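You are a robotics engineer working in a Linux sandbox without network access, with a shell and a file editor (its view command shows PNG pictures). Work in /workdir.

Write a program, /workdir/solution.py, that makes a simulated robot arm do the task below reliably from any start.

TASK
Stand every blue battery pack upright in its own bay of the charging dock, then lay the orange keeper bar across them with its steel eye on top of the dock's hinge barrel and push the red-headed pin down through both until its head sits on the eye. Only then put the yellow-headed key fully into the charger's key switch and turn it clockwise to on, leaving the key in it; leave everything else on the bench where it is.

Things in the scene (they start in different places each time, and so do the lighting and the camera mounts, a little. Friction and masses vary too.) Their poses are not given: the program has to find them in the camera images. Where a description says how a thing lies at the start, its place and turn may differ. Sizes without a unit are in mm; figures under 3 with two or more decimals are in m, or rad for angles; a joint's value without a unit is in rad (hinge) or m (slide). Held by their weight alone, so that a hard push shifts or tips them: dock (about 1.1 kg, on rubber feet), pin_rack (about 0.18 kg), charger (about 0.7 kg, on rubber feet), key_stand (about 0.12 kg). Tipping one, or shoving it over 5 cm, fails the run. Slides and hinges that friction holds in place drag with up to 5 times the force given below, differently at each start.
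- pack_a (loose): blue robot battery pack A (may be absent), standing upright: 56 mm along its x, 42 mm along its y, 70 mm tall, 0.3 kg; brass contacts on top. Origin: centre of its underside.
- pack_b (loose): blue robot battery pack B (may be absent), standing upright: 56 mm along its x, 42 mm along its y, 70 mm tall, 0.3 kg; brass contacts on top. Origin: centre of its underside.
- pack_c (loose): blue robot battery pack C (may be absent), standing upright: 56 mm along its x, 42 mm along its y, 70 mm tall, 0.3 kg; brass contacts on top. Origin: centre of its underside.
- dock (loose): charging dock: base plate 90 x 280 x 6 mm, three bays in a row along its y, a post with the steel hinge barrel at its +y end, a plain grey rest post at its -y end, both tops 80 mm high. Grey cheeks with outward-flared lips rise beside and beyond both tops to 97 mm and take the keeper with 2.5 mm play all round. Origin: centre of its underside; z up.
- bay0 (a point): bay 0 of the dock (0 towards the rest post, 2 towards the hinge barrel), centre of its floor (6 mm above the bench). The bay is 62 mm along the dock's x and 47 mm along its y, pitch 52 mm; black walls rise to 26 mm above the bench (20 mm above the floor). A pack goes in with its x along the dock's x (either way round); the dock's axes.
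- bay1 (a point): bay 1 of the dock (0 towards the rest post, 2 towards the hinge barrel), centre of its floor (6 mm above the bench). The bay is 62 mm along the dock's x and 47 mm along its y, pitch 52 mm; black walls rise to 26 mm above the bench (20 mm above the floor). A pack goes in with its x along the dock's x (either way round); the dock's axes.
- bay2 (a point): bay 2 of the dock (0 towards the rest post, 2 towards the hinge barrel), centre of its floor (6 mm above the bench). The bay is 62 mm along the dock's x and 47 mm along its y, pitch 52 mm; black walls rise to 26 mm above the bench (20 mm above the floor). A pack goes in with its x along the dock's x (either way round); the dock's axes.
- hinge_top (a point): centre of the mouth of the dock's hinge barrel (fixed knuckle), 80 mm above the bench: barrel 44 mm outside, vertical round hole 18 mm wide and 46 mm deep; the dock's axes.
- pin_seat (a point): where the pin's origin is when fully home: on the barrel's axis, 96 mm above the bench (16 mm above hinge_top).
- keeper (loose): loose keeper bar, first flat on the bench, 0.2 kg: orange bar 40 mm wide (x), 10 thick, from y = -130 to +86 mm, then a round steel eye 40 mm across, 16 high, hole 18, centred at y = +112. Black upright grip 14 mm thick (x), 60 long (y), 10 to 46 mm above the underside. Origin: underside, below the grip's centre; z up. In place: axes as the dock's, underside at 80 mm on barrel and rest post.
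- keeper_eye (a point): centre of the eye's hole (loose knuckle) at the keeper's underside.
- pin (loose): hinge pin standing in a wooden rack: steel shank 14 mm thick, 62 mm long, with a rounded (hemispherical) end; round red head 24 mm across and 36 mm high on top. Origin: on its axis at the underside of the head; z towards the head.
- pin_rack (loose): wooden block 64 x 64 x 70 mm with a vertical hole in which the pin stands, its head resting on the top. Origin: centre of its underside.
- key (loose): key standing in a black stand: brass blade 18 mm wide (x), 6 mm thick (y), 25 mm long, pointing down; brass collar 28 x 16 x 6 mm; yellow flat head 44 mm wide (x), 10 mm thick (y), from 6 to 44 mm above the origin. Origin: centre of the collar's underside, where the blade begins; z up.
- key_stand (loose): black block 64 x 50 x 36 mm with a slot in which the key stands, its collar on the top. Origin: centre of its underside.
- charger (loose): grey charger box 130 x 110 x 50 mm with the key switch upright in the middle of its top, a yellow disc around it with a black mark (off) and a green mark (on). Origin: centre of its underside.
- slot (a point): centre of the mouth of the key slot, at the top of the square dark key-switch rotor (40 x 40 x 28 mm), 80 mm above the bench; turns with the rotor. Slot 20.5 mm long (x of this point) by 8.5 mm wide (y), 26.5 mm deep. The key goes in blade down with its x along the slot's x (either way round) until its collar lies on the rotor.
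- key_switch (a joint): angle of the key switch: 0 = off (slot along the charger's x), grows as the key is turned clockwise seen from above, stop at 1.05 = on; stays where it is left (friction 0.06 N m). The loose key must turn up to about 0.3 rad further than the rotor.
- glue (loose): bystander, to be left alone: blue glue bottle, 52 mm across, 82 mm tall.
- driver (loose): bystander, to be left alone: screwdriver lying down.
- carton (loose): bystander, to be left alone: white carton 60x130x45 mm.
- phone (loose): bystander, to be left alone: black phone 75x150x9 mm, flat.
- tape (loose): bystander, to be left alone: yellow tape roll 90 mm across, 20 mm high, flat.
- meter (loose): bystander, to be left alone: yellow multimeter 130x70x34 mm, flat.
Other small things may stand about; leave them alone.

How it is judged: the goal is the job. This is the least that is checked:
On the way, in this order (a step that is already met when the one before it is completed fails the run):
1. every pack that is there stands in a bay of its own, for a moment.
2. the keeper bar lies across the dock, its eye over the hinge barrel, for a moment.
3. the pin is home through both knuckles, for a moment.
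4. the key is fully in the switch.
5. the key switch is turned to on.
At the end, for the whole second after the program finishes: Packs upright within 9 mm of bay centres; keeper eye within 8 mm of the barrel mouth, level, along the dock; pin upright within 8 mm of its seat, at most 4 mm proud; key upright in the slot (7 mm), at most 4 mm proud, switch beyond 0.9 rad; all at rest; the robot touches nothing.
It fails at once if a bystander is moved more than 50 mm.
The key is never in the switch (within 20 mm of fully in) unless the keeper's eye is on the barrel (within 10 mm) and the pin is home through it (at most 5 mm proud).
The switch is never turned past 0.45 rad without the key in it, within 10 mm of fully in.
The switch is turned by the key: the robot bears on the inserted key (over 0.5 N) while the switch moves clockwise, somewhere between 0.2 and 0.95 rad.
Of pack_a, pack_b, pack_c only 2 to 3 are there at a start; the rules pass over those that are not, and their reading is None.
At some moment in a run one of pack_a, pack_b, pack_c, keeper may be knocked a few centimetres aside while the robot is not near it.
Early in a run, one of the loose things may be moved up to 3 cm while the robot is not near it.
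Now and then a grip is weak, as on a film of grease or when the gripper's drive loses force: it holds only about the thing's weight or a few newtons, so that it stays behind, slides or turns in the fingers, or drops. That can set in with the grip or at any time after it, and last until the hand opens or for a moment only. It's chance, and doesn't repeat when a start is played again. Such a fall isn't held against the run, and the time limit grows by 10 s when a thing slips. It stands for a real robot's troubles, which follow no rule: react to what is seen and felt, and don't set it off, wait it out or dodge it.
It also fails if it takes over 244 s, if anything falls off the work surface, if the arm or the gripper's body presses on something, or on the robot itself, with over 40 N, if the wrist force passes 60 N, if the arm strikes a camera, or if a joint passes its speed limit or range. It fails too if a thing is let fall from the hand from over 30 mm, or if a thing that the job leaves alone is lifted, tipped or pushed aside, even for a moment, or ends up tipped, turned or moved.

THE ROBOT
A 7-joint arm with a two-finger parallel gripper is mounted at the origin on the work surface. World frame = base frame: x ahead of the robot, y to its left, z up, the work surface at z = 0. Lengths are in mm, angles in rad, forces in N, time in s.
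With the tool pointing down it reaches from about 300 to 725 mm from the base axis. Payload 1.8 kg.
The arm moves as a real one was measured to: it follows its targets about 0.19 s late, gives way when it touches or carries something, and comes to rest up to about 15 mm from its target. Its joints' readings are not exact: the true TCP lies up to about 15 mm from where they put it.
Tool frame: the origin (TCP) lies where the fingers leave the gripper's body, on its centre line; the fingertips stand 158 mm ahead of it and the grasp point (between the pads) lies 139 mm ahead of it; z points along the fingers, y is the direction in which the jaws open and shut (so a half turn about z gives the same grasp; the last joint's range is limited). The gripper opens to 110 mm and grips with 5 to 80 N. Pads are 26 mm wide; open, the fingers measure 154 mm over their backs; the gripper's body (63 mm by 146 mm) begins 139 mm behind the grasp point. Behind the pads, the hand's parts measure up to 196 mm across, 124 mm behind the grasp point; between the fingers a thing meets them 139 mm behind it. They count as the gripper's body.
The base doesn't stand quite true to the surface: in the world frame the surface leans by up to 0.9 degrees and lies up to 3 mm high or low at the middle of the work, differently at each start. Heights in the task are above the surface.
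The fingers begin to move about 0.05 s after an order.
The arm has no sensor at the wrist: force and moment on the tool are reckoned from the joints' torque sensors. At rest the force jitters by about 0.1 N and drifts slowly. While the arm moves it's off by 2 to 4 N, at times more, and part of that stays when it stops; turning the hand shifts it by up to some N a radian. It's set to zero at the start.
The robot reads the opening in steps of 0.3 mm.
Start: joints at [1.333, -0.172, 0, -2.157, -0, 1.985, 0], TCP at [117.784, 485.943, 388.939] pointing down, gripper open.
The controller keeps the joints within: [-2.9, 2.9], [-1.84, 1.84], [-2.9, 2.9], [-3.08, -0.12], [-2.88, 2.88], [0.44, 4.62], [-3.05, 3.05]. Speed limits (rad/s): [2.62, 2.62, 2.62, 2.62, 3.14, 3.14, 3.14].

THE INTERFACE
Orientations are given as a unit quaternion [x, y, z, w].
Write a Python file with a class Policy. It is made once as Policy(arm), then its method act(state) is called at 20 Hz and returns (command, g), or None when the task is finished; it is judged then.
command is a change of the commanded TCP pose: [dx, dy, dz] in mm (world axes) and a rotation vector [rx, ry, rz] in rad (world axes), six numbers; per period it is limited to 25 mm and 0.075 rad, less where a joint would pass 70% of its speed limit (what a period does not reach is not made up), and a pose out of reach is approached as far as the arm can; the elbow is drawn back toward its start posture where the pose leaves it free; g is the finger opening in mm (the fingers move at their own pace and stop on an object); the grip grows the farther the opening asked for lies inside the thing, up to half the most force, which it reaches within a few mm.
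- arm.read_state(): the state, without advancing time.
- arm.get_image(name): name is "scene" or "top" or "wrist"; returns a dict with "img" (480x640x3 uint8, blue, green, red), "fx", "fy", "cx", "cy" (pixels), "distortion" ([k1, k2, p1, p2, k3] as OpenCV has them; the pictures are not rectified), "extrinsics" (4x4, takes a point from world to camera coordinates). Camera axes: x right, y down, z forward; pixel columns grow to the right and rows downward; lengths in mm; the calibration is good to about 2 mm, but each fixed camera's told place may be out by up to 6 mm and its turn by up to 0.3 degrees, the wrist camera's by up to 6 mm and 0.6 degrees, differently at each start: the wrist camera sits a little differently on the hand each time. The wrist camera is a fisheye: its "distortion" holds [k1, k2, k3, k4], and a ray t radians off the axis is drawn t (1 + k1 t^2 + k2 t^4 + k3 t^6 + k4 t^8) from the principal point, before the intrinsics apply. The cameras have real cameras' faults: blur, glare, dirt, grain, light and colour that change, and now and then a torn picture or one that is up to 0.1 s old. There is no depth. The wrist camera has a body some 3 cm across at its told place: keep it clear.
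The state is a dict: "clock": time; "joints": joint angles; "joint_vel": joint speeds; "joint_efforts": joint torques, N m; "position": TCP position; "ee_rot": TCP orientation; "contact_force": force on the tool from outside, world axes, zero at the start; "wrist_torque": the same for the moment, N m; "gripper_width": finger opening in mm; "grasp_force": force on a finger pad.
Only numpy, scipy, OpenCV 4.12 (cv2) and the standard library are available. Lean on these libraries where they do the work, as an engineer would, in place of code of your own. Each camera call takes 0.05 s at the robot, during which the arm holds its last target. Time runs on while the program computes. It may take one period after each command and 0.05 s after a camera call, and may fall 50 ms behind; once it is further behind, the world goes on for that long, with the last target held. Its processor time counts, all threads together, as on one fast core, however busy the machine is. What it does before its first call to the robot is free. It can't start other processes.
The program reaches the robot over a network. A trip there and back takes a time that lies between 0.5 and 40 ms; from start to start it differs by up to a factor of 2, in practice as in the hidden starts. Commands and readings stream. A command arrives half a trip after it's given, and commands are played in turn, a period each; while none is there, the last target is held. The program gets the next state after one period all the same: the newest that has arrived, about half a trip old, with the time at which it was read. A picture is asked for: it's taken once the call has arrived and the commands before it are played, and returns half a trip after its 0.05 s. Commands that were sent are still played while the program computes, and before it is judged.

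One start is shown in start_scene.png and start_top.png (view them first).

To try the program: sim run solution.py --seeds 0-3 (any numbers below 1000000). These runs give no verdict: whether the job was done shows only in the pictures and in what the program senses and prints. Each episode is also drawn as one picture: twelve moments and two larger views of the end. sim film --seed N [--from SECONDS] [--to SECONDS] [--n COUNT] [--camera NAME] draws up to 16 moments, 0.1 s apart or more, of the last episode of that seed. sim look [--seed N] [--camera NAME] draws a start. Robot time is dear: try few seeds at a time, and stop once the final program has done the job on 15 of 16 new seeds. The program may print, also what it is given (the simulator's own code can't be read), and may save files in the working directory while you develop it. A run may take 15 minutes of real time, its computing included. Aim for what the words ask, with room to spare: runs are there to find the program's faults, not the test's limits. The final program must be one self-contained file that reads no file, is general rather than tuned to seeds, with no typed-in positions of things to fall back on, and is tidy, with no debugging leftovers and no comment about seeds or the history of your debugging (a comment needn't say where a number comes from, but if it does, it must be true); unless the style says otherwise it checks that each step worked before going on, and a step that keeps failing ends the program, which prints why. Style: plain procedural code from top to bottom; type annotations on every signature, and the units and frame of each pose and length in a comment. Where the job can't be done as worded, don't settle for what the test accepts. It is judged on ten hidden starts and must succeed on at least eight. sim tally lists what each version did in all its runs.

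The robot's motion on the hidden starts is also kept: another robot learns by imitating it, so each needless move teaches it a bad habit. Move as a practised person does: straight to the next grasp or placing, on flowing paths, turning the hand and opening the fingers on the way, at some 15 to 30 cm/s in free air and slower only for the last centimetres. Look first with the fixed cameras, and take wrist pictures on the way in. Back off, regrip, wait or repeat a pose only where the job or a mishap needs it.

View /workdir/start_scene.png

View /workdir/start_top.png

```bash
cd /workdir; ls -la; sim --help; sim run --help; sim look --help; sim film --help; nproc; python3 -c "import cv2, scipy, numpy; print(cv2.__version__, scipy.__version__, numpy.__version__)"
```

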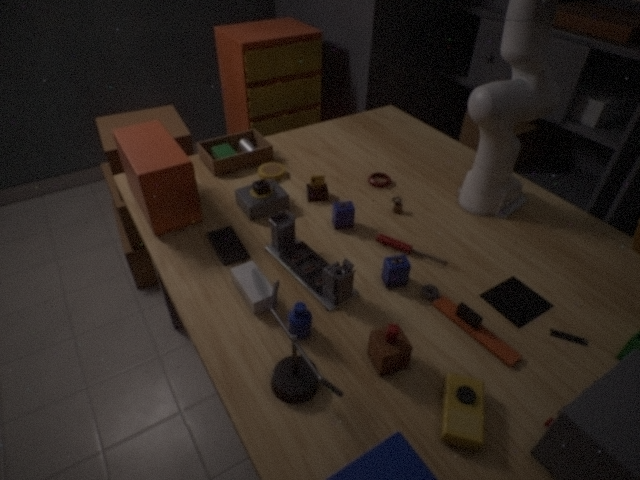

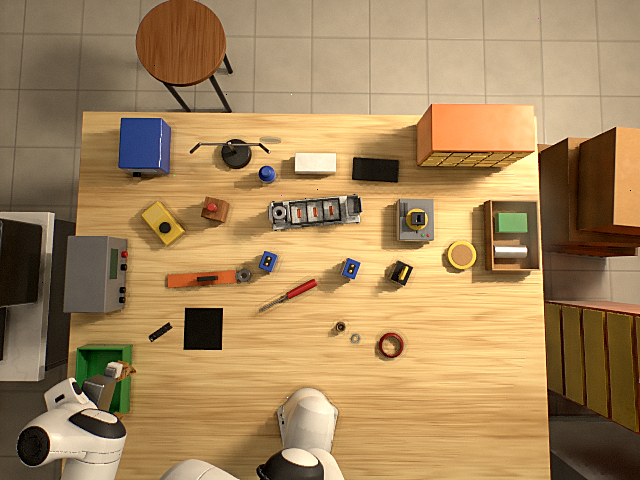

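```text
total 940
drwxr-xr-x  3 agent agent   4096 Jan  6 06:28 .
drwxr-xr-x 23 root  root    4096 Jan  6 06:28 ..
drwxr-xr-x  2 agent agent   4096 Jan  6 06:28 pics
-rw-r--r--  1 agent agent 462765 Jan  1  1970 start_scene.png
-rw-r--r--  1 agent agent 486933 Jan  1  1970 start_top.png
usage: sim [-h] {run,look,film,tally} ...

positional arguments:
  {run,look,film,tally}

options:
  -h, --help            show this help message and exit
usage: sim run [-h] [--seeds SEEDS] [--film] program

positional arguments:
  program

options:
  -h, --help     show this help message and exit
  --seeds SEEDS
  --film
usage: sim look [-h] [--seed SEED] [--camera CAMERA]

options:
  -h, --help       show this help message and exit
  --seed SEED
  --camera CAMERA
usage: sim film [-h] [--seed SEED] [--from START] [--to STOP] [--n N]
                [--camera CAMERA]

options:
  -h, --help       show this help message and exit
  --seed SEED
  --from START
  --to STOP
  --n N
  --camera CAMERA
4
4.12.0 1.16.1 2.3.5
```

```bash
cd /workdir; for c in top scene wrist; do sim look --seed 1 --camera $c; done; sim look --seed 2; ls -la pics; sim tally; python3 -c "import matplotlib" ; pip list 2>/dev/null
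```

```text
picture: /workdir/pics/look_1.png
picture: /workdir/pics/look_2.png
picture: /workdir/pics/look_3.png
picture: /workdir/pics/look_4.png
total 1764
drwxr-xr-x 2 agent agent   4096 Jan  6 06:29 .
drwxr-xr-x 3 agent agent   4096 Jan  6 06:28 ..
-rw-r--r-- 1 agent agent 499590 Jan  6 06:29 look_1.png
-rw-r--r-- 1 agent agent 472482 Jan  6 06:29 look_2.png
-rw-r--r-- 1 agent agent 359870 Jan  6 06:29 look_3.png
-rw-r--r-- 1 agent agent 459036 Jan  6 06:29 look_4.png
no runs yet
Traceback (most recent call last):
  File "<string>", line 1, in <module>
    import matplotlib
ModuleNotFoundError: No module named 'matplotlib'
```

View /workdir/pics/look_1.png

View /workdir/pics/look_2.png

View /workdir/pics/look_3.png

View /workdir/pics/look_4.png

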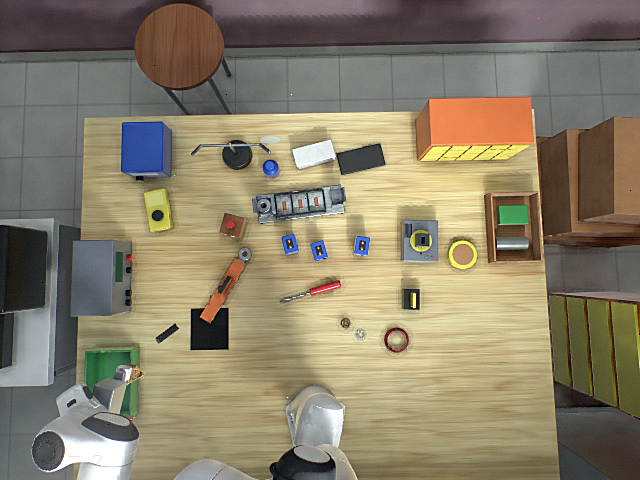

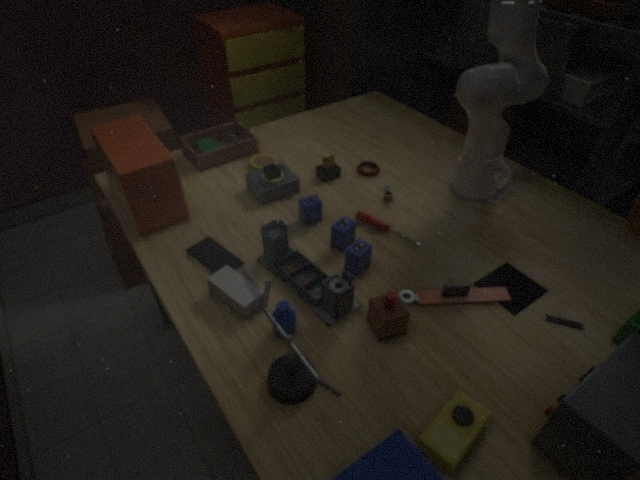

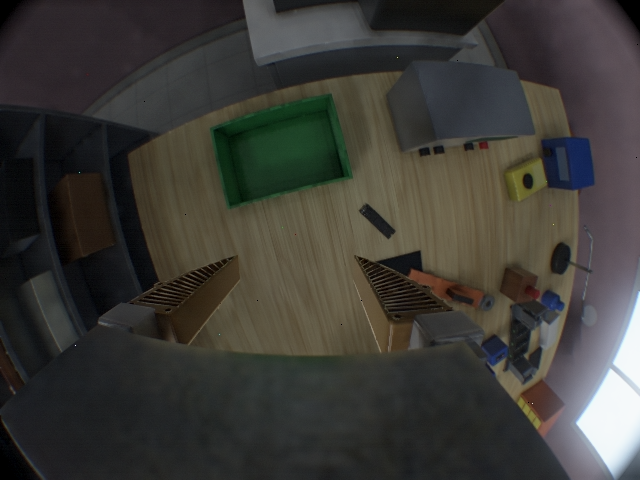

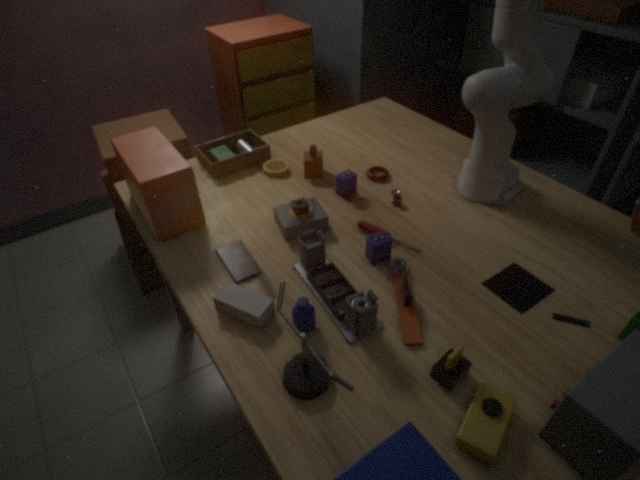

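```bash
cd /workdir; mkdir -p dev data; cat > dev/grab.py <<'E'
import numpy as np, pickle, time, os, glob
class Policy:
    def __init__(s, arm):
        s.arm=arm
    def act(s, st):
        d={'state':st}
        for n in ('top','scene','wrist'):
            d[n]=[s.arm.get_image(n) for _ in range(3)]
        k=len(glob.glob('/workdir/data/start_*.pkl'))
        pickle.dump(d,open('/workdir/data/start_%03d_%d.pkl'%(k,os.getpid()),'wb'))
        np.set_printoptions(precision=4,suppress=True,linewidth=150)
        print(k,os.getpid(),os.getcwd())
        if k==0:
            print(st)
            for n in ('top','scene','wrist'): print(n,{a:b for a,b in d[n][0].items() if a!='img'})
        return None
E
time sim run dev/grab.py --seeds 0-1; ls data
```

```text
seed 0: ran (1.89 s)
  peaks (forces smoothed over 0.04 s; joint_speed as a share of its limit): {'wrist_N': 0.04, 'joint_speed': 0.0}
  printed:
    1 1143 /workdir
seed 1: ran (1.9 s)
  peaks (forces smoothed over 0.04 s; joint_speed as a share of its limit): {'wrist_N': 0.04, 'joint_speed': 0.0}
  printed:
    0 1142 /workdir
    {'clock': 0.0, 'joints': array([ 1.333 , -0.1713,  0.    , -2.1566,  0.    ,  1.985 , -0.    ]), 'joint_vel': array([-0.0012,  0.0001,  0.0015,  0.0014,  0.0009,  0.0008,  0.0005]), 'joint_efforts': array([ -0.3387, -26.852 ,  -0.566 ,  25.136 ,   0.735 ,   2.6337,   0.0572]), 'position': array([117.7966, 485.999 , 388.7852]), 'ee_rot': array([ 0.786 ,  0.6182, -0.0001,  0.0001]), 'contact_force': array([0., 0., 0.]), 'wrist_torque': array([ 0.0021, -0.0047,  0.0014]), 'grasp_force': 0.0, 'gripper_width': 110.432}
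    top {'fx': 489.59, 'fy': 489.59, 'cx': 316.41, 'cy': 217.19, 'distortion': array([0., 0., 0., 0., 0.]), 'extrinsics': array([[  -0.0205,   -0.9998,   -0.0016,    3.6725],
           [  -0.9955,    0.0205,   -0.0926,  587.9919],
           [   0.0926,   -0.0003,   -0.9957, 1534.2151],
           [   0.    ,    0.    ,    0.    ,    1.    ]])}
    scene {'fx': 429.8, 'fy': 429.6, 'cx': 320.5, 'cy': 239.9, 'distortion': array([-0.028 ,  0.0185,  0.    ,  0.    ,  0.    ]), 'extrinsics': array([[  -0.8205,    0.5715,    0.0153,  473.2107],
           [   0.3671,    0.5473,   -0.7522, -157.2546],
           [  -0.4382,   -0.6115,   -0.6588, 1334.7322],
           [   0.    ,    0.    ,    0.    ,    1.    ]])}
    wrist {'fx': 247.14000000000001, 'fy': 247.24400000000003, 'cx': 317.41999999999996, 'cy': 241.988, 'distortion': array([-0.0218,  0.0016, -0.0009, -0.0003]), 'extrinsics': array([[  0.9716,  -0.2367,   0.0005, -15.8833],
           [ -0.2315,  -0.9498,   0.2102, 461.9087],
           [ -0.0493,  -0.2043,  -0.9777, 561.9753],
           [  0.    ,   0.    ,   0.    ,   1.    ]])}
2 run
start_000_1142.pkl
start_001_1143.pkl

real	0m16.823s
user	0m0.048s
sys	0m0.008s
```

```bash
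cd /workdir; sim run dev/grab.py --seeds 2-15 | grep -v peaks; ls data pics; cat > dev/m.py <<'E'
import pickle,glob,cv2,numpy as np
from scipy.spatial.transform import Rotation as R
np.set_printoptions(precision=3,suppress=True,linewidth=150)
ims=[]
for f in sorted(glob.glob('data/start_*.pkl')):
    d=pickle.load(open(f,'rb'))
    ims.append(cv2.resize(d['top'][0]['img'][100:380,90:540],None,fx=1.4,fy=1.4))
    st=d['state']; T=np.eye(4); T[:3,:3]=R.from_quat(st['ee_rot']).as_matrix(); T[:3,3]=st['position']
    C=np.linalg.inv(T)@np.linalg.inv(d['wrist'][0]['extrinsics'])
    print(f,C[:3,3],R.from_matrix(C[:3,:3]).as_euler('ZXY',degrees=True),np.linalg.inv(d['top'][0]['extrinsics'])[:3,3],np.linalg.inv(d['scene'][0]['extrinsics'])[:3,3],d['wrist'][0]['fx'],d['wrist'][0]['cx'],d['top'][0]['fx'])
print(C)
for k in range(0,16,8):
    cv2.imwrite(f'pics/m{k}.png',np.vstack([np.hstack(ims[k+i*2:k+i*2+2]) for i in range(4)]))
E
python3 dev/m.py
```

```text
seed 2: ran (1.84 s)
  printed:
    2 2244 /workdir
seed 3: ran (1.83 s)
  printed:
    3 2246 /workdir
seed 4: ran (1.91 s)
  printed:
    5 2245 /workdir
seed 5: ran (1.87 s)
  printed:
    4 2249 /workdir
seed 6: ran (1.89 s)
  printed:
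    6 4015 /workdir
seed 7: ran (1.87 s)
  printed:
    7 4201 /workdir
seed 8: ran (1.88 s)
  printed:
    8 4204 /workdir
seed 9: ran (1.84 s)
  printed:
    9 4207 /workdir
seed 10: ran (1.87 s)
  printed:
    10 5710 /workdir
seed 11: ran (1.9 s)
  printed:
    11 6164 /workdir
seed 12: ran (1.87 s)
  printed:
    12 6182 /workdir
seed 13: ran (1.91 s)
  printed:
    13 6316 /workdir
seed 14: ran (1.84 s)
  printed:
    14 7338 /workdir
seed 15: ran (1.83 s)
  printed:
    15 8033 /workdir
14 run
data:
start_000_1142.pkl
start_001_1143.pkl
start_002_2244.pkl
start_003_2246.pkl
start_004_2249.pkl
start_005_2245.pkl
start_006_4015.pkl
start_007_4201.pkl
start_008_4204.pkl
start_009_4207.pkl
start_010_5710.pkl
start_011_6164.pkl
start_012_6182.pkl
start_013_6316.pkl
start_014_7338.pkl
start_015_8033.pkl

pics:
look_1.png
look_2.png
look_3.png
look_4.png
data/start_000_1142.pkl [ 69.605  16.347 -63.572] [ 90.075 -12.116   0.029] [ 443.316   -7.947 1582.078] [1030.91   631.827  753.782] 247.14000000000001 317.41999999999996 489.59
data/start_001_1143.pkl [ 69.606  16.347 -63.564] [ 90.075 -12.116   0.029] [ 442.468  -32.536 1561.251] [1018.528  648.179  804.884] 247.14000000000001 317.41999999999996 489.59
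data/start_002_2244.pkl [ 69.596  16.35  -63.576] [ 90.076 -12.117   0.029] [ 430.747   -9.287 1586.372] [1034.948  654.246  789.207] 247.14000000000001 317.41999999999996 489.59
data/start_003_2246.pkl [ 69.602  16.347 -63.569] [ 90.075 -12.116   0.029] [ 425.433  -15.611 1581.434] [1025.126  642.193  791.009] 247.14000000000001 317.41999999999996 489.59
data/start_004_2249.pkl [ 69.599  16.347 -63.575] [ 90.076 -12.116   0.029] [ 435.873  -18.237 1569.343] [1024.973  631.799  791.533] 247.14000000000001 317.41999999999996 489.59
data/start_005_2245.pkl [ 69.606  16.35  -63.57 ] [ 90.076 -12.116   0.029] [ 440.174  -17.384 1585.758] [1040.416  672.656  781.072] 247.14000000000001 317.41999999999996 489.59
data/start_006_4015.pkl [ 69.604  16.345 -63.568] [ 90.075 -12.117   0.029] [ 479.14   -28.061 1576.012] [1028.704  645.286  789.185] 247.14000000000001 317.41999999999996 489.59
data/start_007_4201.pkl [ 69.609  16.347 -63.581] [ 90.075 -12.116   0.029] [ 411.78   -37.142 1563.194] [1005.256  630.1    771.179] 247.14000000000001 317.41999999999996 489.59
data/start_008_4204.pkl [ 69.596  16.343 -63.574] [ 90.075 -12.117   0.029] [ 463.217    1.175 1577.118] [1054.241  654.343  754.485] 247.14000000000001 317.41999999999996 489.59
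data/start_009_4207.pkl [ 69.601  16.353 -63.566] [ 90.076 -12.117   0.029] [ 450.906   -1.134 1585.024] [1033.566  666.001  760.607] 247.14000000000001 317.41999999999996 489.59
data/start_010_5710.pkl [ 69.604  16.347 -63.569] [ 90.075 -12.116   0.029] [ 477.652  -25.826 1591.469] [1029.796  655.413  781.906] 247.14000000000001 317.41999999999996 489.59
data/start_011_6164.pkl [ 69.602  16.347 -63.585] [ 90.075 -12.116   0.029] [ 422.259   -9.255 1586.692] [1008.502  675.129  778.264] 247.14000000000001 317.41999999999996 489.59
data/start_012_6182.pkl [ 69.599  16.346 -63.569] [ 90.075 -12.116   0.029] [ 427.543   10.812 1571.756] [1016.391  666.173  793.889] 247.14000000000001 317.41999999999996 489.59
data/start_013_6316.pkl [ 69.601  16.349 -63.574] [ 90.075 -12.116   0.029] [ 473.446  -18.623 1587.156] [1050.223  651.238  784.051] 247.14000000000001 317.41999999999996 489.59
data/start_014_7338.pkl [ 69.601  16.339 -63.569] [ 90.074 -12.116   0.03 ] [ 444.796   -0.515 1576.209] [1031.713  648.976  775.39 ] 247.14000000000001 317.41999999999996 489.59
data/start_015_8033.pkl [ 69.599  16.342 -63.569] [ 90.075 -12.116   0.029] [ 427.725  -23.178 1582.094] [1018.198  621.323  774.342] 247.14000000000001 317.41999999999996 489.59
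[[ -0.001  -0.978  -0.21   69.599]
 [  1.     -0.001   0.     16.342]
 [ -0.     -0.21    0.978 -63.569]
 [  0.      0.      0.      1.   ]]
```

View /workdir/pics/m0.png

View /workdir/pics/m8.png

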